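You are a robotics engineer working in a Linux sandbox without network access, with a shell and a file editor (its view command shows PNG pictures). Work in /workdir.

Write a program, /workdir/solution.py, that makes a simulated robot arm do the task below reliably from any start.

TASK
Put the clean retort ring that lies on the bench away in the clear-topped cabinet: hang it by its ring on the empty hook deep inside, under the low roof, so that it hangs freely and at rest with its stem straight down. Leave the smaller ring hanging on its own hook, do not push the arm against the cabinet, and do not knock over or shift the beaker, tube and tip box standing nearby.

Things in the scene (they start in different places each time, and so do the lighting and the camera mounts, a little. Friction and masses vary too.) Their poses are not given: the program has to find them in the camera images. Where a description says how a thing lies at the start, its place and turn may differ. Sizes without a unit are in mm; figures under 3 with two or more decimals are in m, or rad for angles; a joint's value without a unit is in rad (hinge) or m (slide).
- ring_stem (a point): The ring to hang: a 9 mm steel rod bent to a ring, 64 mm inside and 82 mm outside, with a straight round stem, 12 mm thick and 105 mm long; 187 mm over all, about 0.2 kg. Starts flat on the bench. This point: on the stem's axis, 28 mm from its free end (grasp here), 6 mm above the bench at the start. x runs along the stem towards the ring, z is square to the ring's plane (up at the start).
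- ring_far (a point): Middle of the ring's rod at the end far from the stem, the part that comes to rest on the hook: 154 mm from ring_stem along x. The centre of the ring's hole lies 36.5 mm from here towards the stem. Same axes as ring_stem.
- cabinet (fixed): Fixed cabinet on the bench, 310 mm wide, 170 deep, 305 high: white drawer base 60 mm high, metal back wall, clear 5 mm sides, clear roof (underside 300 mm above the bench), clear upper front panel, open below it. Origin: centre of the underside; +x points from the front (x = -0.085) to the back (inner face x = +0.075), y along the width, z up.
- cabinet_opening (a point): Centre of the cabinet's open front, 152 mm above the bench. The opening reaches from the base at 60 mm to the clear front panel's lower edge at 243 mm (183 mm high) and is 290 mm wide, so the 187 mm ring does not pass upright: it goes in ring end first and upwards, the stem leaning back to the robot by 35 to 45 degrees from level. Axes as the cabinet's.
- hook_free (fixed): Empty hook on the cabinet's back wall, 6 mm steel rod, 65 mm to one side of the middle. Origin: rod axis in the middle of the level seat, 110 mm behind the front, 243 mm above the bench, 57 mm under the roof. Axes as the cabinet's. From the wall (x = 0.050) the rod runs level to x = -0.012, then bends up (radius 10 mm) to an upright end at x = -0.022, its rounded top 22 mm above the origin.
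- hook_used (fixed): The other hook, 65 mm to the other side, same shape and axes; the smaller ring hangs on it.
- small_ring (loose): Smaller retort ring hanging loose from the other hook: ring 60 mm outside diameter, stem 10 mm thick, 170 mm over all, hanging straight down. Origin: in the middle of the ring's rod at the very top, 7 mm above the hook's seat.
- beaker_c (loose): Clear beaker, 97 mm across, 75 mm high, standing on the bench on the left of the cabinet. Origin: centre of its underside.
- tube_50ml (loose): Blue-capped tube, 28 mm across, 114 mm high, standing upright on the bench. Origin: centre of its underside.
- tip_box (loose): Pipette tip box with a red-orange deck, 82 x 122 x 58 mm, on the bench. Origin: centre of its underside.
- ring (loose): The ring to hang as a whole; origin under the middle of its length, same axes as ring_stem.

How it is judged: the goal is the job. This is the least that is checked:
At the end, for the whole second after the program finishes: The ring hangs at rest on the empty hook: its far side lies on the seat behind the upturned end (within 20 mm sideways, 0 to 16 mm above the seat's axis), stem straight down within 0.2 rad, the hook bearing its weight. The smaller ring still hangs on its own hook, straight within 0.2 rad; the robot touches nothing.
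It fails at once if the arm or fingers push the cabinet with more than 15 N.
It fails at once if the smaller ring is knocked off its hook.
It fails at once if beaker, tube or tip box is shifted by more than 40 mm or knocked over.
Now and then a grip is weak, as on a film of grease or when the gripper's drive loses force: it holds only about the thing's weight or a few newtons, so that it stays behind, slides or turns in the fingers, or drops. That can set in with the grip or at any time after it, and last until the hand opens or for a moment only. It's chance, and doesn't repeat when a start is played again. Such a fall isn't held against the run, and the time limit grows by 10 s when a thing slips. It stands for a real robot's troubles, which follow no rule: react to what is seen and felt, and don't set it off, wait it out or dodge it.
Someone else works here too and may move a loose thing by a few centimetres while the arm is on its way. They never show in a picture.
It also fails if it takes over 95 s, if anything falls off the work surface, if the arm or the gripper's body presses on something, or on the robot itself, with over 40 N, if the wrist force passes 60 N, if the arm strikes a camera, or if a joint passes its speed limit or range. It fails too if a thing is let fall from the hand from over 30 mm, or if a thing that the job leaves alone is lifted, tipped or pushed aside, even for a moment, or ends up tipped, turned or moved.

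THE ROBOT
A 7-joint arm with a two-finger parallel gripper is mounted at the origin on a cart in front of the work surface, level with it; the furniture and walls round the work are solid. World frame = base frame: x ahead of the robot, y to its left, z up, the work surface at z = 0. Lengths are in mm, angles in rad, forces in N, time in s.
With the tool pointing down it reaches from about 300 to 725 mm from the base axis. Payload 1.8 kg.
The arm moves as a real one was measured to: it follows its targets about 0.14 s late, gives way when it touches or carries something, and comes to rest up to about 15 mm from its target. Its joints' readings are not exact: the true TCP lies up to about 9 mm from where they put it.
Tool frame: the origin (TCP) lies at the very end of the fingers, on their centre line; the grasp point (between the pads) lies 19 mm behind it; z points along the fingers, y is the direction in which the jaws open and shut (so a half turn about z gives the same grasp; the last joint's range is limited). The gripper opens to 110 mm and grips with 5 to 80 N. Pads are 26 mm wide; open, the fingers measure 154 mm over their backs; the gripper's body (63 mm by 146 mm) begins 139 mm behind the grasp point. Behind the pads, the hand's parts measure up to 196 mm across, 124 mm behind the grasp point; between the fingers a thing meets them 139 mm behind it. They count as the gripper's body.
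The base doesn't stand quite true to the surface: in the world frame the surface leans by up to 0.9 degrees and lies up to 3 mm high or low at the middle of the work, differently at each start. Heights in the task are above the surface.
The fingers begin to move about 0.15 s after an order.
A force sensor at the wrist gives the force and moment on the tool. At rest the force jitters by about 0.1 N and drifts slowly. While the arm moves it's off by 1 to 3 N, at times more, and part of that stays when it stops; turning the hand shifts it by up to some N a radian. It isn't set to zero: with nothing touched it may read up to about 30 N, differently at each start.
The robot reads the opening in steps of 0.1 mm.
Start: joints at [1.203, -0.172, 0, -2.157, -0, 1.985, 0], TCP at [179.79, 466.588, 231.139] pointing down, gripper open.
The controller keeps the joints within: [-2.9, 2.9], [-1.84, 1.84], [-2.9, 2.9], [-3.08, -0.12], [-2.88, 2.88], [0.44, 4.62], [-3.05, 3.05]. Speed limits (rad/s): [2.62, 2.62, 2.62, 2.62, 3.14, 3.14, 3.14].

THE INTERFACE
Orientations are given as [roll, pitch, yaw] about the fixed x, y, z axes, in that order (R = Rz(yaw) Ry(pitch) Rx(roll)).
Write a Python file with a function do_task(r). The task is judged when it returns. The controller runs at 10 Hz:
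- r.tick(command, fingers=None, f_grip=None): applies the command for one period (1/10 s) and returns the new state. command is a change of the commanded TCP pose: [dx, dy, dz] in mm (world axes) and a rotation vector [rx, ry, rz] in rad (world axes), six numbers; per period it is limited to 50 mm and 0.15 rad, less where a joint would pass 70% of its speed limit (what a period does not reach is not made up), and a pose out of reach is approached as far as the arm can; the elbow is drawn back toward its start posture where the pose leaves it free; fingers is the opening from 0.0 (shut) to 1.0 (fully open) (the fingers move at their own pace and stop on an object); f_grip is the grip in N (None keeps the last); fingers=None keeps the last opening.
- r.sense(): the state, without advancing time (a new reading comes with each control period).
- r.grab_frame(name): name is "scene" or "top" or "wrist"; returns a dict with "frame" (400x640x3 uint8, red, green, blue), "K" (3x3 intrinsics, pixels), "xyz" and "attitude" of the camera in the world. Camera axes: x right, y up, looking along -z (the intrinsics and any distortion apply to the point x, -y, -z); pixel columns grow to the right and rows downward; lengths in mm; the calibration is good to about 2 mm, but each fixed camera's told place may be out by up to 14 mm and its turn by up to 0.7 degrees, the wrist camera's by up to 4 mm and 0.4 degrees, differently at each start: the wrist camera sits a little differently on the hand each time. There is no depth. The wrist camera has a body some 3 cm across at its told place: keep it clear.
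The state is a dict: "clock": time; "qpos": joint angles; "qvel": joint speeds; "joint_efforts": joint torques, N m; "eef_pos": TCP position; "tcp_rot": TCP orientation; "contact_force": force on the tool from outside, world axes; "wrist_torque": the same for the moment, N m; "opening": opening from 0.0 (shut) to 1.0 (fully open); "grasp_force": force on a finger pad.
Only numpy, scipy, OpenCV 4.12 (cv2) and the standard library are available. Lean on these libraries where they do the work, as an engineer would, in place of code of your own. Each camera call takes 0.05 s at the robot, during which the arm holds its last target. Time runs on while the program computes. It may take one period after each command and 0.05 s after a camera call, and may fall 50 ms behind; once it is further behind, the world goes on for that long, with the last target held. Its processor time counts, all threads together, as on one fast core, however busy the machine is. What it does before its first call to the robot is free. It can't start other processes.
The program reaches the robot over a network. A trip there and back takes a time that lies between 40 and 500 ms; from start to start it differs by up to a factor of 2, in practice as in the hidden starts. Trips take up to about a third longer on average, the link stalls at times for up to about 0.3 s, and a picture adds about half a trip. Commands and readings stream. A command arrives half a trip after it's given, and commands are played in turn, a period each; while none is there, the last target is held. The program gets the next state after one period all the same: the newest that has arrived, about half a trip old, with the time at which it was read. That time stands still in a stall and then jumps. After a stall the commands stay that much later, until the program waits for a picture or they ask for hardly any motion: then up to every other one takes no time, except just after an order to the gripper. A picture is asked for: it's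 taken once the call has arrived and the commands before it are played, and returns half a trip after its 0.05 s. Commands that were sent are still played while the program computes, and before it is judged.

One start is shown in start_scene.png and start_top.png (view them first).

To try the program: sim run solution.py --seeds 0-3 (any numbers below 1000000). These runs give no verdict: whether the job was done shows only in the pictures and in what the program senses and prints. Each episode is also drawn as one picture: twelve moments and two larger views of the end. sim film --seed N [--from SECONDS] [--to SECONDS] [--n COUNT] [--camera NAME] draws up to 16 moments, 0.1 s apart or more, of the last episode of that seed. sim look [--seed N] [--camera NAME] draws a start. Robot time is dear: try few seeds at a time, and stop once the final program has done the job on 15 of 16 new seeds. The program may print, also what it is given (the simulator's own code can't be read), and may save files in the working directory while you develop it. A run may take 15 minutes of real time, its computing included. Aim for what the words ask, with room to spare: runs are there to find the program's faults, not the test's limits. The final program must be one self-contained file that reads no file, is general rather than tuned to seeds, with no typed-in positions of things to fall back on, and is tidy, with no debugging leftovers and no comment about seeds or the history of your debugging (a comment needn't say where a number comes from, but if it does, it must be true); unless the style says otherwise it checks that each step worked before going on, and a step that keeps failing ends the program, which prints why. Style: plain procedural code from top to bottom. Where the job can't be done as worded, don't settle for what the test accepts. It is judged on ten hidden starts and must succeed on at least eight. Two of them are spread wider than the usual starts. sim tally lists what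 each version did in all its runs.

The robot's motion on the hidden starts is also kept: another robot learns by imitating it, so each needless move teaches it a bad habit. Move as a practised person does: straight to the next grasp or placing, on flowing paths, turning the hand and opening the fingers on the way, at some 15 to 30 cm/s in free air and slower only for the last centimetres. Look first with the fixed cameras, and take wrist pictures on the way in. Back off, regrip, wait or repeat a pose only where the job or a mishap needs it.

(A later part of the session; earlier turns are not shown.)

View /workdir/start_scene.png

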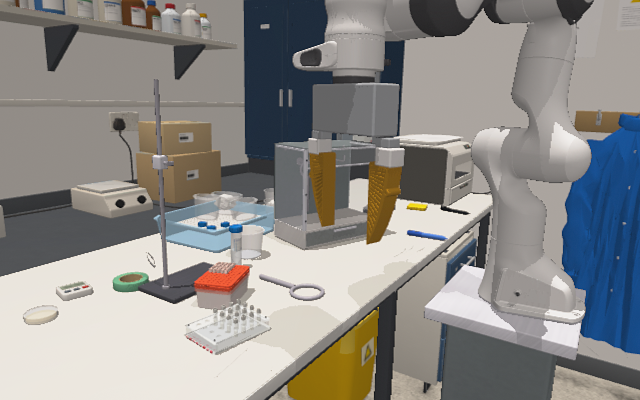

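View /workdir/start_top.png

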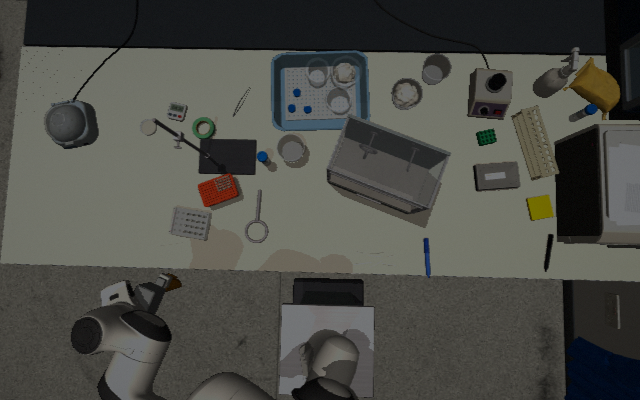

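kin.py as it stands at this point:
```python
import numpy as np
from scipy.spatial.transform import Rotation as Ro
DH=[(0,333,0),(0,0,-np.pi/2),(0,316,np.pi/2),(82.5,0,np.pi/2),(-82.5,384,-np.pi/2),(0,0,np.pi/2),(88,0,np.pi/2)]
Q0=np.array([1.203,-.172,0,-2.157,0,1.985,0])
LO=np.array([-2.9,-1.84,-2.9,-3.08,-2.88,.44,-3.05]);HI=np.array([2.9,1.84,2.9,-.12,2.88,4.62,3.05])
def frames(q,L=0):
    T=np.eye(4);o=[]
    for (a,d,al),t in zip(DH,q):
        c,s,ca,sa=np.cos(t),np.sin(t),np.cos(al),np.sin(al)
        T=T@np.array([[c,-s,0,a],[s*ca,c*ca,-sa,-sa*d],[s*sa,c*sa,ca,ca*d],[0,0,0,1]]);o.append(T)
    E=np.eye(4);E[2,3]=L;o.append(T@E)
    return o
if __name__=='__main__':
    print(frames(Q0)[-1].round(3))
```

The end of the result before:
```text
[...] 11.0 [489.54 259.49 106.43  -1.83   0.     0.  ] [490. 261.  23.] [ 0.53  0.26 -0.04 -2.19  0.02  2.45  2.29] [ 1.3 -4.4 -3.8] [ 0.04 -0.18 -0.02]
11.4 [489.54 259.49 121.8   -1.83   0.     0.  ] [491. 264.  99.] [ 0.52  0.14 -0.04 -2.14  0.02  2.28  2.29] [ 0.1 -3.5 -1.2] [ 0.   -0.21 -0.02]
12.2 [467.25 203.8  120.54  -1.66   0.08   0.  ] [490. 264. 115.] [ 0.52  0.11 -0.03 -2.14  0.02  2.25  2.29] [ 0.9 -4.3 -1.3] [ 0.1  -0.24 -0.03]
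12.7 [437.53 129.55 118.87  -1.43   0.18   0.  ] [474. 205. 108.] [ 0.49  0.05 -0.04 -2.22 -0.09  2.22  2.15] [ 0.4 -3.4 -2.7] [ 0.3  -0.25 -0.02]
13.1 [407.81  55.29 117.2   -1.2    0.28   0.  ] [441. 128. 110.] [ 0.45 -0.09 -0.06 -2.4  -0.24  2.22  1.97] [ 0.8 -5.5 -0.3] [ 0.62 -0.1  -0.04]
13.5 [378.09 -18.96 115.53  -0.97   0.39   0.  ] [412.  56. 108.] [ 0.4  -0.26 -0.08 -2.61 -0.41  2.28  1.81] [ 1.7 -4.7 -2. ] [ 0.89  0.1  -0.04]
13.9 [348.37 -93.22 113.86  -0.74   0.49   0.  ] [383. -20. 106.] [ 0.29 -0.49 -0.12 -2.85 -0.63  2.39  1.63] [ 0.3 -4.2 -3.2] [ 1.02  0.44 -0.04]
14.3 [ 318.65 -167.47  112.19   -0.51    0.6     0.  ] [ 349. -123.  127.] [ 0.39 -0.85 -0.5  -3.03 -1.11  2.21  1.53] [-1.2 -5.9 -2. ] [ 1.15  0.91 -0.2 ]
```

```bash
cd /workdir; cat > k2.py <<'E'
from kin import *
np.set_printoptions(precision=2,suppress=True,linewidth=200)
L=348.3
def ik(p,R,q):
    q=q.copy()
    for _ in range(60):
        F=frames(q,L);T=F[-1]
        e=np.r_[p-T[:3,3],300*Ro.from_matrix(R@T[:3,:3].T).as_rotvec()]
        if np.linalg.norm(e)<.1:break
        J=np.array([np.r_[np.cross(f[:3,2],T[:3,3]-f[:3,3]),300*f[:3,2]] for f in F[:7]]).T;J[:,2]=0
        d=np.linalg.solve(J.T@J+25*np.eye(7),J.T@e);q+=d*min(1,.3/np.abs(d).max())
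    return q,F
if __name__=='__main__':
  for R0 in(535,600,680):
    for a,psi in((0,0),(0,25),(15,0),(25,0),(30,0)):
        print('R0',R0,'a',a,'psi',psi);q=np.array([0,-.3,0,-2.4,0,2.1,0.])
        for x,z,th in[(-110,220,max(a,10)),(-70,225,max(a,15)),(-40,242,max(a,25)),(0,278,35),(30,275,40),(28,258,55),(25,252,70),(25,250,90)]:
            t=np.radians(th); b=min(th-a,65)
            Rz=Ro.from_euler('z',psi,degrees=True)
            p=np.array([R0+x,0,z])-Rz.apply([145*np.cos(t),0,145*np.sin(t)])
            R=(Rz*Ro.from_euler('ZYX',[0,-b,180],degrees=True)).as_matrix()
            q,F=ik(p,R,q);print('  ',x,z,th,q,'W',F[5][:3,3].round(0))
E
python3 k2.py
```

```text
R0 535 a 0 psi 0
   -110 220 10 [ 0.   -1.16  0.   -2.98 -0.    1.99  0.  ] W [135.   0. 523.]
   -70 225 15 [ 0.   -1.08  0.   -3.   -0.    2.18  0.  ] W [150.   0. 501.]
   -40 242 25 [ 0.   -1.11  0.   -3.12 -0.    2.45  0.  ] W [137.  -0. 459.]
   0 278 35 [ 0.   -1.    0.   -3.16 -0.    2.77  0.  ] W [144.  -0. 430.]
   30 275 40 [ 0.   -0.76  0.   -3.16 -0.    3.1   0.  ] W [163.  -0. 392.]
   28 258 55 [ 0.   -0.04  0.   -3.2   0.    4.12  0.  ] W [144.   0. 267.]
   25 252 70 [ 0.    0.5   0.   -3.02  0.    4.66  0.  ] W [158.   0. 183.]
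   25 250 90 [ 0.    0.53  0.   -2.88  0.    4.55  0.  ] W [207.   0. 172.]
R0 535 a 0 psi 25
   -110 220 10 [-0.32 -1.    0.   -2.9   0.13  2.02 -0.81] W [160. -53. 527.]
   -70 225 15 [-0.32 -0.9   0.   -2.9   0.22  2.18 -0.87] W [178. -60. 509.]
   -40 242 25 [-0.35 -0.86  0.   -2.96  0.44  2.37 -1.07] W [175. -64. 478.]
   0 278 35 [-0.33 -0.76  0.   -2.94  0.74  2.51 -1.3 ] W [193. -66. 467.]
   30 275 40 [-0.27 -0.6   0.   -2.9   1.03  2.63 -1.55] W [223. -62. 448.]
   28 258 55 [-0.35 -0.37  0.   -2.9   1.81  2.5  -2.39] W [237. -86. 392.]
   25 252 70 [-0.42 -0.13  0.   -2.86  2.08  2.24 -2.75] W [ 246. -109.  337.]
   25 250 90 [-0.3  -0.    0.   -2.75  2.21  2.28 -2.79] W [293. -91. 327.]
R0 535 a 15 psi 0
   -110 220 15 [ 0.   -0.88  0.   -2.83 -0.    1.96  0.  ] W [197.   0. 531.]
   -70 225 15 [ 0.   -0.72  0.   -2.73 -0.    2.01  0.  ] W [237.   0. 536.]
   -40 242 25 [ 0.   -0.77  0.   -2.83 -0.    2.24  0.  ] W [216.   0. 508.]
   0 278 35 [ 0.   -0.76  0.   -2.87 -0.    2.46  0.  ] W [214.   0. 492.]
   30 275 40 [ 0.   -0.65  0.   -2.89 -0.    2.68  0.  ] W [227.   0. 460.]
   28 258 55 [-0.   -0.44  0.   -3.11 -0.    3.37  0.  ] W [189.  -0. 349.]
   25 252 70 [ 0.    0.15  0.   -3.09  0.    4.19  0.  ] W [175.   0. 243.]
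   25 250 90 [ 0.    0.53  0.   -2.88  0.    4.55  0.  ] W [207.   0. 172.]
R0 535 a 25 psi 0
   -110 220 25 [ 0.   -0.82  0.   -2.86 -0.    2.05  0.  ] W [206.   0. 507.]
   -70 225 25 [ 0.   -0.66  0.   -2.75 -0.    2.1   0.  ] W [246.   0. 512.]
   -40 242 25 [ 0.   -0.57  0.   -2.65 -0.    2.08  0.  ] W [276.   0. 529.]
   0 278 35 [ 0.   -0.58  0.   -2.67 -0.    2.27  0.  ] W [269.   0. 523.]
   30 275 40 [ 0.   -0.51  0.   -2.7  -0.    2.45  0.  ] W [279.   0. 495.]
   28 258 55 [ 0.   -0.47  0.   -2.96 -0.    3.01  0.  ] W [229.  -0. 397.]
   25 252 70 [ 0.   -0.14  0.   -3.06  0.    3.71 -0.  ] W [202.   0. 300.]
   25 250 90 [ 0.    0.53  0.   -2.88  0.    4.55  0.  ] W [207.   0. 172.]
R0 535 a 30 psi 0
   -110 220 30 [ 0.   -0.78  0.   -2.87 -0.    2.09  0.  ] W [211.   0. 496.]
   -70 225 30 [ 0.   -0.62  0.   -2.76 -0.    2.14  0.  ] W [251.   0. 501.]
   -40 242 30 [ 0.   -0.53  0.   -2.65 -0.    2.12  0.  ] W [281.   0. 518.]
   0 278 35 [ 0.   -0.49  0.   -2.58 -0.    2.17  0.  ] W [298.   0. 534.]
   30 275 40 [ 0.   -0.43  0.   -2.59 -0.    2.33  0.  ] W [307.   0. 510.]
   28 258 55 [ 0.   -0.44  0.   -2.87 -0.    2.86  0.  ] W [253.   0. 418.]
   25 252 70 [ 0.   -0.22  0.   -3.02  0.    3.49 -0.  ] W [219.   0. 326.]
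   25 250 90 [ 0.    0.38  0.   -2.92  0.    4.35  0.  ] W [214.   0. 203.]
R0 600 a 0 psi 0
   -110 220 10 [ 0.   -0.86  0.   -2.84 -0.    2.16  0.  ] W [200.   0. 523.]
   -70 225 15 [ 0.   -0.77  0.   -2.85 -0.    2.35  0.  ] W [215.   0. 501.]
   -40 242 25 [ 0.   -0.76  0.   -2.96 -0.    2.64  0.  ] W [202.   0. 459.]
   0 278 35 [ 0.   -0.65  0.   -2.98 -0.    2.94  0.  ] W [209.  -0. 430.]
   30 275 40 [-0.   -0.46  0.   -2.97 -0.    3.21  0.  ] W [228.  -0. 392.]
   28 258 55 [ 0.    0.05  0.   -3.02  0.    4.03  0.  ] W [209.   0. 267.]
   25 252 70 [ 0.    0.48  0.   -2.87  0.    4.48  0.  ] W [223.   0. 183.]
   25 250 90 [ 0.    0.53  0.   -2.72  0.    4.38  0.  ] W [272.   0. 172.]
R0 600 a 0 psi 25
   -110 220 10 [-0.25 -0.73  0.   -2.76  0.13  2.16 -0.76] W [223. -58. 527.]
   -70 225 15 [-0.25 -0.64  0.   -2.75  0.22  2.3  -0.83] W [242. -63. 508.]
   -40 242 25 [-0.27 -0.6   0.   -2.81  0.47  2.5  -1.04] W [239. -66. 478.]
   0 278 35 [-0.25 -0.51  0.   -2.77  0.81  2.62 -1.32] W [259. -65. 468.]
   30 275 40 [-0.21 -0.37  0.   -2.71  1.11  2.7  -1.59] W [290. -61. 450.]
   28 258 55 [-0.28 -0.17  0.   -2.7   1.89  2.54 -2.41] W [303. -86. 393.]
   25 252 70 [-0.34  0.02  0.   -2.68  2.14  2.29 -2.73] W [ 310. -108.  336.]
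   25 250 90 [-0.24  0.14  0.   -2.55  2.24  2.33 -2.75] W [356. -89. 326.]
R0 600 a 15 psi 0
   -110 220 15 [ 0.   -0.62  0.   -2.68 -0.    2.06  0.  ] W [262.   0. 531.]
   -70 225 15 [ 0.   -0.48  0.   -2.56 -0.    2.08  0.  ] W [302.   0. 536.]
   -40 242 25 [ 0.   -0.52  0.   -2.67 -0.    2.32  0.  ] W [281.   0. 508.]
   0 278 35 [ 0.   -0.5   0.   -2.7  -0.    2.54  0.  ] W [279.   0. 492.]
   30 275 40 [ 0.   -0.4   0.   -2.71 -0.    2.74  0.  ] W [292.   0. 460.]
   28 258 55 [ 0.   -0.22  0.   -2.91  0.    3.39 -0.  ] W [254.   0. 349.]
   25 252 70 [ 0.    0.21  0.   -2.9   0.    4.07  0.  ] W [240.   0. 243.]
   25 250 90 [ 0.    0.53  0.   -2.72  0.    4.38  0.  ] W [272.   0. 172.]
R0 600 a 25 psi 0
   -110 220 25 [ 0.   -0.56  0.   -2.7  -0.    2.14  0.  ] W [271.   0. 507.]
   -70 225 25 [ 0.   -0.43  0.   -2.58 -0.    2.15  0.  ] W [311.   0. 512.]
   -40 242 25 [ 0.   -0.35  0.   -2.47 -0.    2.12  0.  ] W [341.   0. 529.]
   0 278 35 [ 0.   -0.36  0.   -2.5  -0.    2.31  0.  ] W [334.   0. 523.]
   30 275 40 [ 0.   -0.3   0.   -2.51 -0.    2.47  0.  ] W [344.   0. 495.]
   28 258 55 [ 0.   -0.25  0.   -2.76 -0.    3.04  0.  ] W [294.  -0. 397.]
   25 252 70 [ 0.    0.01  0.   -2.86  0.    3.66 -0.  ] W [267.   0. 300.]
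   25 250 90 [ 0.    0.53  0.   -2.72  0.    4.38  0.  ] W [272.   0. 172.]
R0 600 a 30 psi 0
   -110 220 30 [ 0.   -0.52  0.   -2.7  -0.    2.18  0.  ] W [276.   0. 496.]
   -70 225 30 [ 0.   -0.39  0.   -2.58 -0.    2.19  0.  ] W [316.   0. 501.]
   -40 242 30 [ 0.   -0.32  0.   -2.47 -0.    2.15  0.  ] W [346.   0. 518.]
   0 278 35 [ 0.   -0.28  0.   -2.39 -0.    2.19  0.  ] W [363.   0. 534.]
   30 275 40 [ 0.   -0.23  0.   -2.4  -0.    2.35  0.  ] W [372.   0. 510.]
   28 258 55 [ 0.   -0.23  0.   -2.68 -0.    2.88  0.  ] W [318.   0. 418.]
   25 252 70 [ 0.   -0.05  0.   -2.82  0.    3.46 -0.  ] W [284.   0. 326.]
   25 250 90 [ 0.    0.42  0.   -2.74  0.    4.21  0.  ] W [279.   0. 203.]
R0 680 a 0 psi 0
   -110 220 10 [ 0.   -0.54  0.   -2.65 -0.    2.28  0.  ] W [280.   0. 523.]
   -70 225 15 [ 0.   -0.46  0.   -2.64 -0.    2.44  0.  ] W [295.   0. 501.]
   -40 242 25 [ 0.   -0.44  0.   -2.74 -0.    2.74  0.  ] W [282.   0. 459.]
   0 278 35 [ 0.   -0.35  0.   -2.75 -0.    3.01  0.  ] W [289.  -0. 430.]
   30 275 40 [-0.   -0.2   0.   -2.73 -0.    3.23  0.  ] W [308.  -0. 392.]
   28 258 55 [ 0.    0.18  0.   -2.78  0.    3.92 -0.  ] W [289.   0. 267.]
   25 252 70 [ 0.    0.51  0.   -2.65  0.    4.29  0.  ] W [303.   0. 183.]
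   25 250 90 [ 0.    0.59  0.   -2.49  0.    4.21 -0.  ] W [352.   0. 172.]
R0 680 a 0 psi 25
   -110 220 10 [-0.2  -0.45  0.   -2.56  0.13  2.25 -0.71] W [302. -61. 526.]
   -70 225 15 [-0.2  -0.36  0.   -2.54  0.22  2.37 -0.79] W [321. -66. 508.]
   -40 242 25 [-0.21 -0.33  0.   -2.59  0.49  2.57 -1.02] W [318. -68. 477.]
   0 278 35 [-0.19 -0.25  0.   -2.54  0.83  2.67 -1.31] W [339. -65. 467.]
   30 275 40 [-0.17 -0.13  0.   -2.47  1.11  2.72 -1.56] W [369. -62. 448.]
   28 258 55 [-0.22  0.03  0.   -2.46  1.9   2.59 -2.37] W [381. -85. 391.]
   25 252 70 [-0.26  0.19  0.   -2.44  2.17  2.36 -2.68] W [ 387. -104.  334.]
   25 250 90 [-0.19  0.3   0.   -2.3   2.23  2.4  -2.68] W [432. -84. 323.]
R0 680 a 15 psi 0
   -110 220 15 [ 0.   -0.35  0.   -2.46 -0.    2.11  0.  ] W [342.   0. 531.]
   -70 225 15 [ 0.   -0.23  0.   -2.33 -0.    2.1   0.  ] W [382.   0. 536.]
   -40 242 25 [ 0.   -0.26  0.   -2.44 -0.    2.35  0.  ] W [361.   0. 508.]
   0 278 35 [ 0.   -0.24  0.   -2.47 -0.    2.57  0.  ] W [359.   0. 492.]
   30 275 40 [ 0.   -0.16  0.   -2.47 -0.    2.75  0.  ] W [372.   0. 460.]
   28 258 55 [ 0.   -0.01  0.   -2.66  0.    3.35 -0.  ] W [334.   0. 349.]
   25 252 70 [ 0.    0.31  0.   -2.67  0.    3.94 -0.  ] W [320.   0. 243.]
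   25 250 90 [ 0.    0.59  0.   -2.49  0.    4.21 -0.  ] W [352.   0. 172.]
R0 680 a 25 psi 0
   -110 220 25 [ 0.   -0.29  0.   -2.47 -0.    2.18  0.  ] W [351.   0. 507.]
   -70 225 25 [ 0.   -0.18  0.   -2.34 -0.    2.16  0.  ] W [391.   0. 512.]
   -40 242 25 [ 0.   -0.11  0.   -2.22 -0.    2.11  0.  ] W [421.   0. 529.]
   0 278 35 [ 0.   -0.12  0.   -2.25 -0.    2.3   0.  ] W [414.   0. 523.]
   30 275 40 [ 0.   -0.06  0.   -2.25 -0.    2.46  0.  ] W [424.   0. 495.]
   28 258 55 [ 0.   -0.02  0.   -2.51 -0.    3.01  0.  ] W [374.  -0. 397.]
   25 252 70 [ 0.    0.17  0.   -2.61  0.    3.57 -0.  ] W [347.   0. 300.]
   25 250 90 [ 0.    0.59  0.   -2.49  0.    4.21 -0.  ] W [352.   0. 172.]
R0 680 a 30 psi 0
   -110 220 30 [ 0.   -0.26  0.   -2.47 -0.    2.21  0.  ] W [356.   0. 496.]
   -70 225 30 [ 0.   -0.14  0.   -2.34 -0.    2.19  0.  ] W [396.   0. 501.]
   -40 242 30 [ 0.   -0.08  0.   -2.21 -0.    2.14  0.  ] W [426.   0. 518.]
   0 278 35 [ 0.   -0.04  0.   -2.13 -0.    2.18  0.  ] W [443.   0. 534.]
   30 275 40 [ 0.    0.01  0.   -2.14 -0.    2.32  0.  ] W [452.   0. 510.]
   28 258 55 [ 0.   -0.01  0.   -2.42 -0.    2.85  0.  ] W [398.   0. 418.]
   25 252 70 [ 0.    0.13  0.   -2.56  0.    3.39 -0.  ] W [364.   0. 326.]
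   25 250 90 [ 0.    0.5   0.   -2.5   0.    4.05 -0.  ] W [359.   0. 203.]
```

```bash
cd /workdir; cat > k3.py <<'E'
from kin import *
import pickle,glob
from scipy.optimize import least_squares
np.set_printoptions(precision=3,suppress=True,linewidth=200)
def rot(p): return Ro.from_euler('ZYX',[p[3],-p[4],np.pi+p[5]]).as_matrix()
def step(q,p,R,w):
    for it in range(3):
        F=frames(q,348.3);T=F[-1]
        e=np.r_[p-T[:3,3],300*Ro.from_matrix(R@T[:3,:3].T).as_rotvec()]
        J=np.array([np.r_[np.cross(f[:3,2],T[:3,3]-f[:3,3]),300*f[:3,2]] for f in F[:7]]).T
        P=J.T@np.linalg.inv(J@J.T+1*np.eye(6)); q=q+P@e
        if it==0:q=q+(np.eye(7)-P@J)@(w*(Q0-q))
    return q
if __name__=='__main__':
  Ls=[pickle.load(open(p,'rb')) for p in sorted(glob.glob('d/log_*'))]
  def res(w4):
    w=np.array([w4[0],0,w4[1],0,w4[2],0,w4[3]]);o=[]
    for L in Ls:
        q=Q0.copy();st=L['st'][:-6]
        for i in range(len(st)-4):
            c=st[i][0];q=step(q,c[:3],rot(c),w);o.append(q-st[i+4][1]['qpos'])
    return np.array(o)
  r=least_squares(lambda w:res(w).ravel(),[0,.05,0,0],diff_step=1e-2,x_scale=.01,loss='soft_l1',f_scale=.02,max_nfev=12);print(r.x,res(r.x).std(0));print(res(r.x)[::10])
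E
python3 k3.py
```

```text
[0.002 0.065 0.072 0.001] [0.011 0.026 0.007 0.018 0.014 0.013 0.036]
[[-0.017 -0.029 -0.005 -0.035 -0.007  0.015 -0.032]
 [-0.015 -0.012  0.011 -0.016 -0.014  0.013 -0.018]
 [ 0.012  0.012 -0.019  0.018  0.024 -0.004 -0.025]
 [ 0.017 -0.003 -0.022  0.001  0.029  0.004 -0.032]
 [-0.002  0.009 -0.002  0.013  0.02   0.002 -0.027]
 [-0.001  0.011 -0.003  0.01   0.002  0.006 -0.015]
 [-0.002  0.023 -0.     0.009 -0.006  0.02  -0.005]
 [-0.002  0.022 -0.     0.008 -0.011  0.013  0.006]
 [-0.    -0.041 -0.002 -0.007 -0.018 -0.027  0.023]
 [-0.01  -0.021  0.014 -0.02  -0.006  0.012  0.019]
 [-0.033  0.015  0.006 -0.002 -0.015  0.021  0.114]
 [-0.023  0.043 -0.001  0.044  0.008 -0.     0.101]
 [-0.01  -0.006  0.009 -0.003  0.018  0.003  0.007]
 [-0.004  0.001  0.005 -0.007  0.019  0.01   0.007]
 [-0.001  0.006  0.004 -0.009  0.012  0.011  0.011]
 [ 0.001  0.014  0.004 -0.011  0.008  0.015  0.014]
 [ 0.001  0.02   0.003 -0.011  0.004  0.021  0.014]
 [ 0.001 -0.017 -0.    -0.009 -0.004 -0.008  0.017]
 [ 0.005 -0.011 -0.001  0.006  0.008 -0.004  0.039]
 [ 0.006 -0.057 -0.008 -0.037 -0.009  0.008 -0.005]]
```

```bash
cd /workdir; cat > k4.py <<'E'
from k3 import *
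import sys
from multiprocessing import Pool
def run(arg):
    R0,psi,w=arg; a=28
    way=np.array([(-110,215,28),(-70,225,30),(0,280,38),(28,275,45),(22,262,70),(20,258,90),(20,250,90)],float)
    n=[15,8,10,8,10,8,25]
    def pose(x,z,th):
        t=np.radians(th);ps=np.radians(psi)
        return np.r_[np.array([R0+x,0,z])-141*np.array([np.cos(t)*np.cos(ps),np.cos(t)*np.sin(ps),np.sin(t)]),ps,np.radians(th-a),0]
    q=np.array([0,-.6,0,-2.7,0,2.1,0]);Q=[];prev=way[0]
    for wv,k in zip(way,n):
        for f in np.arange(1,k+1)/k:
            p=pose(*(prev+(wv-prev)*f));q=step(q,p[:3],rot(p),w);Q.append(q)
        prev=wv
    Q=np.array(Q)[10:]
    return 'R0 %d psi %d q4min %.2f q6max %.2f |q7| %.2f vmax %.2f'%(R0,psi,Q[:,3].min(),Q[:,5].max(),np.abs(Q[:,6]).max(),np.abs(np.diff(Q,axis=0)).max()*10)+' end '+str(q.round(2))+' W '+str(frames(q)[5][:3,3].round())+' E '+str(frames(q)[3][:3,3].round())
for w in ([0,0,.07,0,.07,0,0],[0,0,.07,0,0,0,0],[0,.07,.07,.07,.07,.07,0]):
    print(w)
    with Pool(4) as P:
        for l in P.map(run,[(R0,psi,np.array(w)) for R0 in(535,590,670) for psi in(2,6,12,20,30)]):print(l)
E
python3 k4.py
```

```text
[0, 0, 0.07, 0, 0.07, 0, 0]
R0 535 psi 2 q4min -3.05 q6max 4.43 |q7| 0.11 vmax 1.21 end [ 0.04  0.42 -0.09 -2.93 -0.09  4.43  0.02] W [206. -14. 195.] E [205.   1. 587.]
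R0 535 psi 6 q4min -3.04 q6max 4.47 |q7| 0.34 vmax 1.64 end [ 0.18  0.45 -0.33 -2.91 -0.27  4.45  0.09] W [209. -45. 195.] E [209.  11. 584.]
R0 535 psi 12 q4min -3.03 q6max 4.18 |q7| 1.44 vmax 1.95 end [ 1.55 -1.27 -1.83 -2.95  0.19  4.18 -1.44] W [231.  20. 262.] E [  74. -310.  406.]
R0 535 psi 20 q4min -2.97 q6max 3.90 |q7| 1.68 vmax 1.80 end [ 1.35 -1.33 -1.75 -2.93  0.3   3.9  -1.68] W [241. -21. 281.] E [  13. -320.  395.]
R0 535 psi 30 q4min -2.81 q6max 2.98 |q7| 2.74 vmax 1.83 end [ 0.29 -0.03 -0.61 -2.71  2.02  2.33 -2.68] W [ 301. -102.  342.] E [ 69. -29. 651.]
R0 590 psi 2 q4min -2.88 q6max 4.31 |q7| 0.17 vmax 1.37 end [ 0.1   0.44 -0.15 -2.78 -0.1   4.31  0.07] W [262. -18. 195.] E [210.   9. 583.]
R0 590 psi 6 q4min -2.88 q6max 4.31 |q7| 1.37 vmax 3.09 end [ 1.79 -1.29 -1.83 -2.76  0.27  4.31 -1.37] W [287.  53. 257.] E [ 145. -285.  400.]
R0 590 psi 12 q4min -2.83 q6max 4.15 |q7| 1.58 vmax 3.46 end [ 1.64 -1.38 -1.77 -2.77  0.31  4.15 -1.58] W [291.  22. 273.] E [ 103. -307.  377.]
R0 590 psi 20 q4min -2.70 q6max 3.02 |q7| 2.75 vmax 2.66 end [ 0.07  0.05 -0.25 -2.6   2.37  2.45 -2.75] W [345. -61. 344.] E [ 97. -13. 645.]
R0 590 psi 30 q4min -2.66 q6max 2.76 |q7| 2.64 vmax 1.51 end [-0.14  0.1  -0.13 -2.55  2.04  2.34 -2.64] W [354. -99. 340.] E [109. -27. 640.]
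R0 670 psi 2 q4min -2.56 q6max 3.25 |q7| 2.96 vmax 9.15 end [ 0.44  0.22 -0.44 -2.36  3.01  2.63 -2.96] W [423.   7. 349.] E [144.  29. 625.]
R0 670 psi 6 q4min -2.52 q6max 3.17 |q7| 2.91 vmax 4.81 end [ 0.25  0.21 -0.27 -2.37  2.87  2.61 -2.91] W [422.  -8. 348.] E [145.  14. 625.]
R0 670 psi 12 q4min -2.48 q6max 3.05 |q7| 2.81 vmax 3.00 end [ 0.09  0.21 -0.16 -2.36  2.64  2.58 -2.81] W [421. -28. 346.] E [146.  -0. 625.]
R0 670 psi 20 q4min -2.47 q6max 2.90 |q7| 2.69 vmax 1.96 end [-0.09  0.23 -0.04 -2.35  2.35  2.52 -2.69] W [423. -56. 342.] E [150. -17. 622.]
R0 670 psi 30 q4min -2.43 q6max 2.71 |q7| 2.57 vmax 1.33 end [-0.3   0.27  0.08 -2.3   2.03  2.43 -2.57] W [430. -95. 338.] E [158. -41. 616.]
[0, 0, 0.07, 0, 0, 0, 0]
R0 535 psi 2 q4min -3.05 q6max 4.43 |q7| 0.12 vmax 1.21 end [ 0.05  0.42 -0.11 -2.93 -0.09  4.43  0.03] W [206. -15. 195.] E [205.   2. 587.]
R0 535 psi 6 q4min -3.04 q6max 4.48 |q7| 0.37 vmax 1.84 end [ 0.22  0.46 -0.37 -2.91 -0.28  4.45  0.11] W [209. -46. 195.] E [209.  16. 583.]
R0 535 psi 12 q4min -3.02 q6max 4.19 |q7| 1.50 vmax 2.05 end [ 1.54 -1.32 -1.81 -2.94  0.22  4.19 -1.5 ] W [233.  21. 267.] E [  70. -313.  392.]
R0 535 psi 20 q4min -2.95 q6max 3.96 |q7| 1.94 vmax 2.02 end [ 1.34 -1.51 -1.69 -2.91  0.49  3.96 -1.94] W [252. -23. 300.] E [   6. -326.  343.]
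R0 535 psi 30 q4min -2.81 q6max 2.86 |q7| 2.68 vmax 1.71 end [-0.04 -0.02 -0.28 -2.71  2.02  2.32 -2.68] W [ 301. -101.  342.] E [ 70. -26. 651.]
R0 590 psi 2 q4min -2.88 q6max 4.31 |q7| 0.18 vmax 1.48 end [ 0.12  0.45 -0.17 -2.78 -0.1   4.31  0.07] W [262. -19. 195.] E [210.  12. 583.]
R0 590 psi 6 q4min -2.88 q6max 4.32 |q7| 1.42 vmax 3.06 end [ 1.78 -1.34 -1.81 -2.76  0.28  4.32 -1.42] W [289.  54. 261.] E [ 143. -289.  386.]
R0 590 psi 12 q4min -2.81 q6max 4.20 |q7| 1.78 vmax 4.31 end [ 1.62 -1.56 -1.72 -2.76  0.4   4.2  -1.78] W [300.  22. 289.] E [  96. -312.  326.]
R0 590 psi 20 q4min -2.70 q6max 2.98 |q7| 2.75 vmax 2.56 end [ 0.01  0.05 -0.18 -2.6   2.37  2.45 -2.75] W [346. -61. 344.] E [ 97. -14. 645.]
R0 590 psi 30 q4min -2.66 q6max 2.75 |q7| 2.64 vmax 1.49 end [-0.15  0.1  -0.12 -2.55  2.04  2.35 -2.64] W [354. -99. 341.] E [109. -27. 640.]
R0 670 psi 2 q4min -2.56 q6max 3.25 |q7| 3.05 vmax 9.13 end [ 0.13  0.2  -0.14 -2.36  3.04  2.64 -3.05] W [423.  -1. 350.] E [144.   8. 626.]
R0 670 psi 6 q4min -2.52 q6max 3.17 |q7| 2.96 vmax 4.82 end [ 0.05  0.2  -0.08 -2.36  2.88  2.62 -2.96] W [423. -12. 349.] E [145.   1. 626.]
R0 670 psi 12 q4min -2.48 q6max 3.05 |q7| 2.84 vmax 3.00 end [-0.02  0.21 -0.05 -2.36  2.65  2.59 -2.84] W [422. -30. 347.] E [146.  -7. 625.]
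R0 670 psi 20 q4min -2.47 q6max 2.90 |q7| 2.69 vmax 1.96 end [-0.11  0.23 -0.03 -2.35  2.35  2.52 -2.69] W [423. -56. 342.] E [150. -18. 622.]
R0 670 psi 30 q4min -2.43 q6max 2.71 |q7| 2.56 vmax 1.33 end [-0.21  0.27 -0.   -2.3   2.03  2.41 -2.56] W [429. -95. 337.] E [159. -35. 616.]
[0, 0.07, 0.07, 0.07, 0.07, 0.07, 0]
R0 535 psi 2 q4min -3.05 q6max 4.43 |q7| 0.12 vmax 1.21 end [-0.01  0.42 -0.04 -2.93 -0.08  4.43 -0.  ] W [206. -12. 195.] E [205.  -6. 588.]
R0 535 psi 6 q4min -3.04 q6max 4.47 |q7| 0.36 vmax 1.73 end [-0.03  0.43 -0.12 -2.91 -0.25  4.43 -0.  ] W [208. -36. 195.] E [205. -16. 587.]
R0 535 psi 12 q4min -3.03 q6max 4.16 |q7| 1.13 vmax 2.00 end [ 1.63 -1.02 -1.93 -2.95  0.01  4.16 -1.13] W [220.  10. 239.] E [  95. -279.  474.]
R0 535 psi 20 q4min -2.97 q6max 3.87 |q7| 1.40 vmax 1.93 end [ 1.4  -1.12 -1.84 -2.94  0.03  3.87 -1.36] W [228. -27. 256.] E [  28. -303.  450.]
R0 535 psi 30 q4min -2.81 q6max 2.88 |q7| 2.68 vmax 1.70 end [ 0.   -0.03 -0.33 -2.71  2.02  2.32 -2.68] W [ 301. -101.  342.] E [ 70. -26. 651.]
R0 590 psi 2 q4min -2.88 q6max 4.30 |q7| 0.17 vmax 1.40 end [ 0.03  0.44 -0.08 -2.78 -0.09  4.3   0.03] W [261. -15. 195.] E [209.   0. 584.]
R0 590 psi 6 q4min -2.88 q6max 4.25 |q7| 0.98 vmax 2.99 end [ 1.91 -0.96 -1.98 -2.78  0.14  4.25 -0.98] W [274.  38. 229.] E [ 164. -237.  487.]
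R0 590 psi 12 q4min -2.83 q6max 4.09 |q7| 1.19 vmax 3.73 end [ 1.74 -1.03 -1.92 -2.79  0.08  4.09 -1.13] W [275.  10. 239.] E [ 124. -269.  470.]
R0 590 psi 20 q4min -2.70 q6max 3.00 |q7| 2.75 vmax 2.62 end [ 0.04  0.05 -0.21 -2.6   2.37  2.45 -2.75] W [345. -61. 344.] E [ 97. -14. 645.]
R0 590 psi 30 q4min -2.66 q6max 2.75 |q7| 2.64 vmax 1.50 end [-0.15  0.1  -0.12 -2.55  2.04  2.35 -2.64] W [354. -99. 341.] E [109. -27. 640.]
R0 670 psi 2 q4min -2.56 q6max 3.25 |q7| 2.96 vmax 9.14 end [ 0.43  0.22 -0.42 -2.36  3.01  2.63 -2.96] W [423.   6. 349.] E [144.  28. 625.]
R0 670 psi 6 q4min -2.52 q6max 3.17 |q7| 2.91 vmax 4.82 end [ 0.26  0.21 -0.28 -2.37  2.87  2.61 -2.91] W [422.  -8. 348.] E [145.  14. 625.]
R0 670 psi 12 q4min -2.48 q6max 3.05 |q7| 2.80 vmax 3.00 end [ 0.11  0.21 -0.18 -2.37  2.64  2.58 -2.8 ] W [421. -27. 346.] E [146.   2. 625.]
R0 670 psi 20 q4min -2.47 q6max 2.90 |q7| 2.68 vmax 1.96 end [-0.05  0.23 -0.08 -2.35  2.35  2.51 -2.68] W [422. -56. 342.] E [150. -14. 622.]
R0 670 psi 30 q4min -2.43 q6max 2.71 |q7| 2.56 vmax 1.33 end [-0.24  0.27  0.02 -2.3   2.03  2.42 -2.56] W [430. -95. 338.] E [159. -37. 616.]
```

```bash
cd /workdir; cat > k5.py <<'E'
from k3 import *
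from multiprocessing import Pool
def hand(op):
    P=[]
    for z in np.arange(0,144,12.):
        for sx in(-13,13):
            for sy in(-1,1):P.append((sx,sy*(op/2+8+22*min(z/110,1)),-z,0))
    for z in(125,143,158):
        for sx in(-16,16):
            for sy in(-1,0,1):P.append((sx,sy*(op/2+43),-z,0))
    for z in np.linspace(158,241,8):
        for sx in(-31.5,0,31.5):
            for sy in np.linspace(-73,73,9):P.append((sx,sy,-z,0))
    P+=[(84,-16,-222,18),(0,0,-260,50),(0,0,-300,50),(0,0,-348,55),(55,55,-275,28)]
    return np.array(P)
BOX=np.array([[[-85,-155,0],[85,155,60]],[[-85,-155,243],[-78,155,305]],[[-85,-155,300],[85,155,305]],[[75,-155,0],[85,155,305]],[[-85,145,0],[85,155,305]],[[-85,-155,0],[85,-145,305]]],float)
def dist(P):
    d=np.maximum(BOX[:,0]-P[:,None],P[:,None]-BOX[:,1]);return (np.linalg.norm(np.maximum(d,0),axis=2)+np.minimum(d.max(2),0)).min(1)
t=np.linspace(0,2*np.pi,30)
RING=np.r_[np.c_[36.5*np.cos(t)-36.5,36.5*np.sin(t),0*t,0*t+4.5],[(-x,0,0,6) for x in np.linspace(77,178,12)]]
def poses(a,dl,side,d=145):
    way=np.array([(-110,215,15),(-70,222,22),(-35,255,33),(0,280,40),(26,274,48),(22,260,70),(22,258,90),(22,250,90)],float)
    n=[15,8,5,5,8,10,10,25];prev=way[0];o=[]
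    for wv,k in zip(way,n):
        for f in np.arange(1,k+1)/k:
            x,z,th=prev+(wv-prev)*f;th=np.radians(th)
            Rr=rot([0,0,0,dl,th,0]);far=np.array([x,65*side,z])
            o.append((np.r_[far-Rr@[d,0,-5],dl,th-np.radians(a),0],far,Rr))
        prev=wv
    return o
def clear(a,dl,side):
    H=hand(12);h=[];g=[]
    for p,far,Rr in poses(a,np.radians(dl),side):
        h.append((dist(H[:,:3]@rot(p).T+p[:3])-H[:,3]).min());g.append((dist(RING[:,:3]@Rr.T+far)-RING[:,3]).min())
    return '%3.0f@%2d/%2.0f'%(min(h),np.argmin(h),min(g))
def run(arg):
    R0,psi,a,w=arg;q=np.array([0,-.6,0,-2.7,0,2.1,0]);Q=[]
    for p,_,_ in poses(a,np.radians(psi),0):
        q=step(q,p[:3]+[R0,0,0],rot(p),w);Q.append(q)
    Q=np.array(Q)[10:]
    return 'a %d R0 %d psi %d q4min %.2f q6max %.2f |q7| %.2f vmax %.2f'%(a,R0,psi,Q[:,3].min(),Q[:,5].max(),np.abs(Q[:,6]).max(),np.abs(np.diff(Q,axis=0)).max()*10)+' end '+str(q.round(2))+' W '+str(frames(q)[5][:3,3].round())
if __name__=='__main__':
  print('left hook; delta',list(range(-30,50,10)))
  for a in(0,8,15):
    for side in(1,-1):print(a,side,[clear(a,dl*side,side) for dl in range(-30,50,10)])
  with Pool(4) as P:
    for l in P.map(run,[(R0,psi,a,np.array([0,0,.07,0,.07,0,0])) for a in(0,10) for R0 in(535,590,670) for psi in(15,20,25,30,35,45)]):print(l)
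E
python3 k5.py
```

```text
left hook; delta [-30, -20, -10, 0, 10, 20, 30, 40]
0 1 [' -5@55/ 2', ' -3@60/ 3', ' 11@60/ 6', ' 32@85/ 6', ' 29@85/ 6', ' 18@85/ 3', ' 10@40/ 2', ' -3@43/-0']
0 -1 [' -5@55/ 2', ' -3@60/ 3', ' 11@60/ 6', ' 32@85/ 6', ' 29@85/ 6', ' 18@85/ 3', ' 10@40/ 2', ' -3@43/-0']
8 1 [' -5@44/ 2', ' -4@60/ 3', ' 11@59/ 6', ' 25@40/ 6', ' 20@40/ 6', ' 11@40/ 3', ' -2@40/ 2', ' -3@33/-0']
8 -1 [' -5@44/ 2', ' -4@60/ 3', ' 11@59/ 6', ' 25@40/ 6', ' 20@40/ 6', ' 11@40/ 3', ' -2@40/ 2', ' -3@33/-0']
15 1 [' -5@44/ 2', ' -5@59/ 3', ' 10@40/ 6', ' 17@40/ 6', ' 10@40/ 6', '  3@40/ 3', ' -3@38/ 2', ' -3@36/-0']
15 -1 [' -5@44/ 2', ' -5@59/ 3', ' 10@40/ 6', ' 17@40/ 6', ' 10@40/ 6', '  3@40/ 3', ' -3@38/ 2', ' -3@36/-0']
a 0 R0 535 psi 15 q4min -3.18 q6max 4.06 |q7| 2.28 vmax 1.70 end [ 0.78 -2.08 -2.48 -2.86 -0.32  3.58 -2.28] W [208. -24. 162.]
a 0 R0 535 psi 20 q4min -3.13 q6max 3.79 |q7| 2.59 vmax 1.35 end [ 0.75 -2.05 -2.31 -2.84  0.17  3.46 -2.59] W [219. -74. 180.]
a 0 R0 535 psi 25 q4min -3.07 q6max 3.57 |q7| 2.60 vmax 1.13 end [ 0.82 -1.95 -2.19 -2.79  0.32  3.33 -2.6 ] W [ 227. -104.  181.]
a 0 R0 535 psi 30 q4min -3.01 q6max 3.37 |q7| 2.56 vmax 0.98 end [ 0.9  -1.83 -2.12 -2.74  0.38  3.19 -2.56] W [ 235. -130.  178.]
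a 0 R0 535 psi 35 q4min -2.93 q6max 3.18 |q7| 2.49 vmax 0.89 end [ 0.96 -1.73 -2.07 -2.67  0.39  3.05 -2.49] W [ 245. -153.  175.]
a 0 R0 535 psi 45 q4min -2.83 q6max 2.46 |q7| 2.98 vmax 0.97 end [-0.73  0.56  0.07 -2.41  1.68  1.63 -2.98] W [ 304. -233.  192.]
a 0 R0 590 psi 15 q4min -3.04 q6max 4.07 |q7| 2.07 vmax 1.49 end [ 1.06 -2.14 -2.32 -2.7  -0.44  3.67 -2.07] W [260. -14. 147.]
a 0 R0 590 psi 20 q4min -2.99 q6max 3.83 |q7| 2.44 vmax 1.22 end [ 0.97 -2.15 -2.2  -2.7   0.05  3.52 -2.44] W [270. -64. 172.]
a 0 R0 590 psi 25 q4min -2.94 q6max 3.62 |q7| 2.51 vmax 1.04 end [ 1.01 -2.05 -2.1  -2.66  0.25  3.39 -2.51] W [279. -98. 176.]
a 0 R0 590 psi 30 q4min -2.87 q6max 3.43 |q7| 2.49 vmax 0.94 end [ 1.07 -1.93 -2.04 -2.6   0.33  3.25 -2.49] W [ 288. -125.  175.]
a 0 R0 590 psi 35 q4min -2.81 q6max 3.23 |q7| 2.53 vmax 1.02 end [ 1.13 -1.81 -2.   -2.54  0.39  3.1  -2.45] W [ 299. -151.  173.]
a 0 R0 590 psi 45 q4min -2.71 q6max 2.43 |q7| 2.92 vmax 0.75 end [-0.81  0.63  0.23 -2.28  1.7   1.74 -2.92] W [ 356. -229.  191.]
a 0 R0 670 psi 15 q4min -2.81 q6max 4.00 |q7| 2.20 vmax 1.05 end [ 1.3  -2.28 -2.07 -2.49 -0.24  3.68 -2.2 ] W [342. -20. 157.]
a 0 R0 670 psi 20 q4min -2.76 q6max 3.81 |q7| 2.44 vmax 1.04 end [ 1.26 -2.25 -1.98 -2.47  0.09  3.55 -2.44] W [350. -64. 172.]
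a 0 R0 670 psi 25 q4min -2.71 q6max 2.91 |q7| 3.06 vmax 1.45 end [-0.55  0.59  0.2  -2.35  2.3   1.79 -3.06] W [ 378. -139.  193.]
a 0 R0 670 psi 30 q4min -2.66 q6max 2.72 |q7| 3.03 vmax 1.05 end [-0.67  0.63  0.27 -2.29  2.13  1.84 -3.03] W [ 390. -163.  192.]
a 0 R0 670 psi 35 q4min -2.61 q6max 2.59 |q7| 2.97 vmax 0.86 end [-0.75  0.67  0.32 -2.21  1.98  1.87 -2.97] W [ 402. -185.  192.]
a 0 R0 670 psi 45 q4min -2.51 q6max 2.39 |q7| 2.84 vmax 0.68 end [-0.9   0.78  0.44 -2.06  1.67  1.93 -2.84] W [ 431. -224.  189.]
a 10 R0 535 psi 15 q4min -3.12 q6max 4.10 |q7| 2.03 vmax 1.65 end [ 1.13 -1.89 -2.21 -2.92 -0.22  3.91 -2.03] W [217. -10. 204.]
a 10 R0 535 psi 20 q4min -3.08 q6max 3.85 |q7| 2.27 vmax 1.36 end [ 1.01 -1.91 -2.12 -2.9   0.09  3.73 -2.27] W [226. -49. 221.]
a 10 R0 535 psi 25 q4min -3.02 q6max 3.64 |q7| 2.34 vmax 1.20 end [ 0.99 -1.83 -2.03 -2.86  0.27  3.57 -2.34] W [234. -81. 226.]
a 10 R0 535 psi 30 q4min -2.94 q6max 3.45 |q7| 2.35 vmax 1.09 end [ 1.01 -1.71 -1.97 -2.81  0.37  3.4  -2.35] W [ 242. -109.  226.]
a 10 R0 535 psi 35 q4min -2.83 q6max 3.26 |q7| 2.38 vmax 1.00 end [ 1.04 -1.59 -1.93 -2.75  0.43  3.23 -2.34] W [ 252. -136.  226.]
a 10 R0 535 psi 45 q4min -2.76 q6max 2.46 |q7| 2.87 vmax 0.86 end [-0.59  0.38 -0.01 -2.49  1.71  1.79 -2.87] W [ 311. -212.  249.]
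a 10 R0 590 psi 15 q4min -2.95 q6max 4.07 |q7| 2.02 vmax 1.61 end [ 1.3  -1.95 -2.07 -2.76 -0.15  3.93 -2.02] W [271.  -9. 203.]
a 10 R0 590 psi 20 q4min -2.91 q6max 3.86 |q7| 2.22 vmax 1.49 end [ 1.21 -1.97 -2.   -2.75  0.1   3.77 -2.22] W [279. -47. 218.]
a 10 R0 590 psi 25 q4min -2.84 q6max 3.68 |q7| 2.32 vmax 1.43 end [ 1.18 -1.89 -1.94 -2.71  0.29  3.61 -2.32] W [288. -80. 224.]
a 10 R0 590 psi 30 q4min -2.75 q6max 2.92 |q7| 3.48 vmax 1.51 end [ 1.34 -1.3  -1.85 -2.43  1.9   2.92 -3.48] W [ 346. -187.  247.]
a 10 R0 590 psi 35 q4min -2.69 q6max 2.67 |q7| 2.89 vmax 1.17 end [-0.46  0.37 -0.01 -2.5   2.01  1.87 -2.89] W [ 335. -168.  249.]
a 10 R0 590 psi 45 q4min -2.63 q6max 2.41 |q7| 2.81 vmax 0.81 end [-0.66  0.46  0.14 -2.35  1.73  1.88 -2.81] W [ 363. -209.  247.]
a 10 R0 670 psi 15 q4min -2.64 q6max 3.04 |q7| 3.01 vmax 2.82 end [-0.2   0.38  0.01 -2.47  2.65  2.01 -3.01] W [377. -72. 251.]
a 10 R0 670 psi 20 q4min -2.61 q6max 2.91 |q7| 2.97 vmax 2.01 end [-0.31  0.4   0.06 -2.43  2.49  2.01 -2.97] W [383. -96. 251.]
a 10 R0 670 psi 25 q4min -2.57 q6max 2.79 |q7| 2.93 vmax 1.53 end [-0.41  0.43  0.11 -2.38  2.33  2.01 -2.93] W [ 391. -120.  250.]
a 10 R0 670 psi 30 q4min -2.52 q6max 2.67 |q7| 2.89 vmax 1.22 end [-0.5   0.46  0.16 -2.33  2.17  2.02 -2.89] W [ 401. -142.  249.]
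a 10 R0 670 psi 35 q4min -2.48 q6max 2.56 |q7| 2.84 vmax 1.01 end [-0.6   0.5   0.22 -2.26  2.02  2.03 -2.84] W [ 412. -164.  248.]
a 10 R0 670 psi 45 q4min -2.40 q6max 2.37 |q7| 2.73 vmax 0.72 end [-0.77  0.61  0.36 -2.12  1.7   2.04 -2.73] W [ 438. -204.  245.]
```

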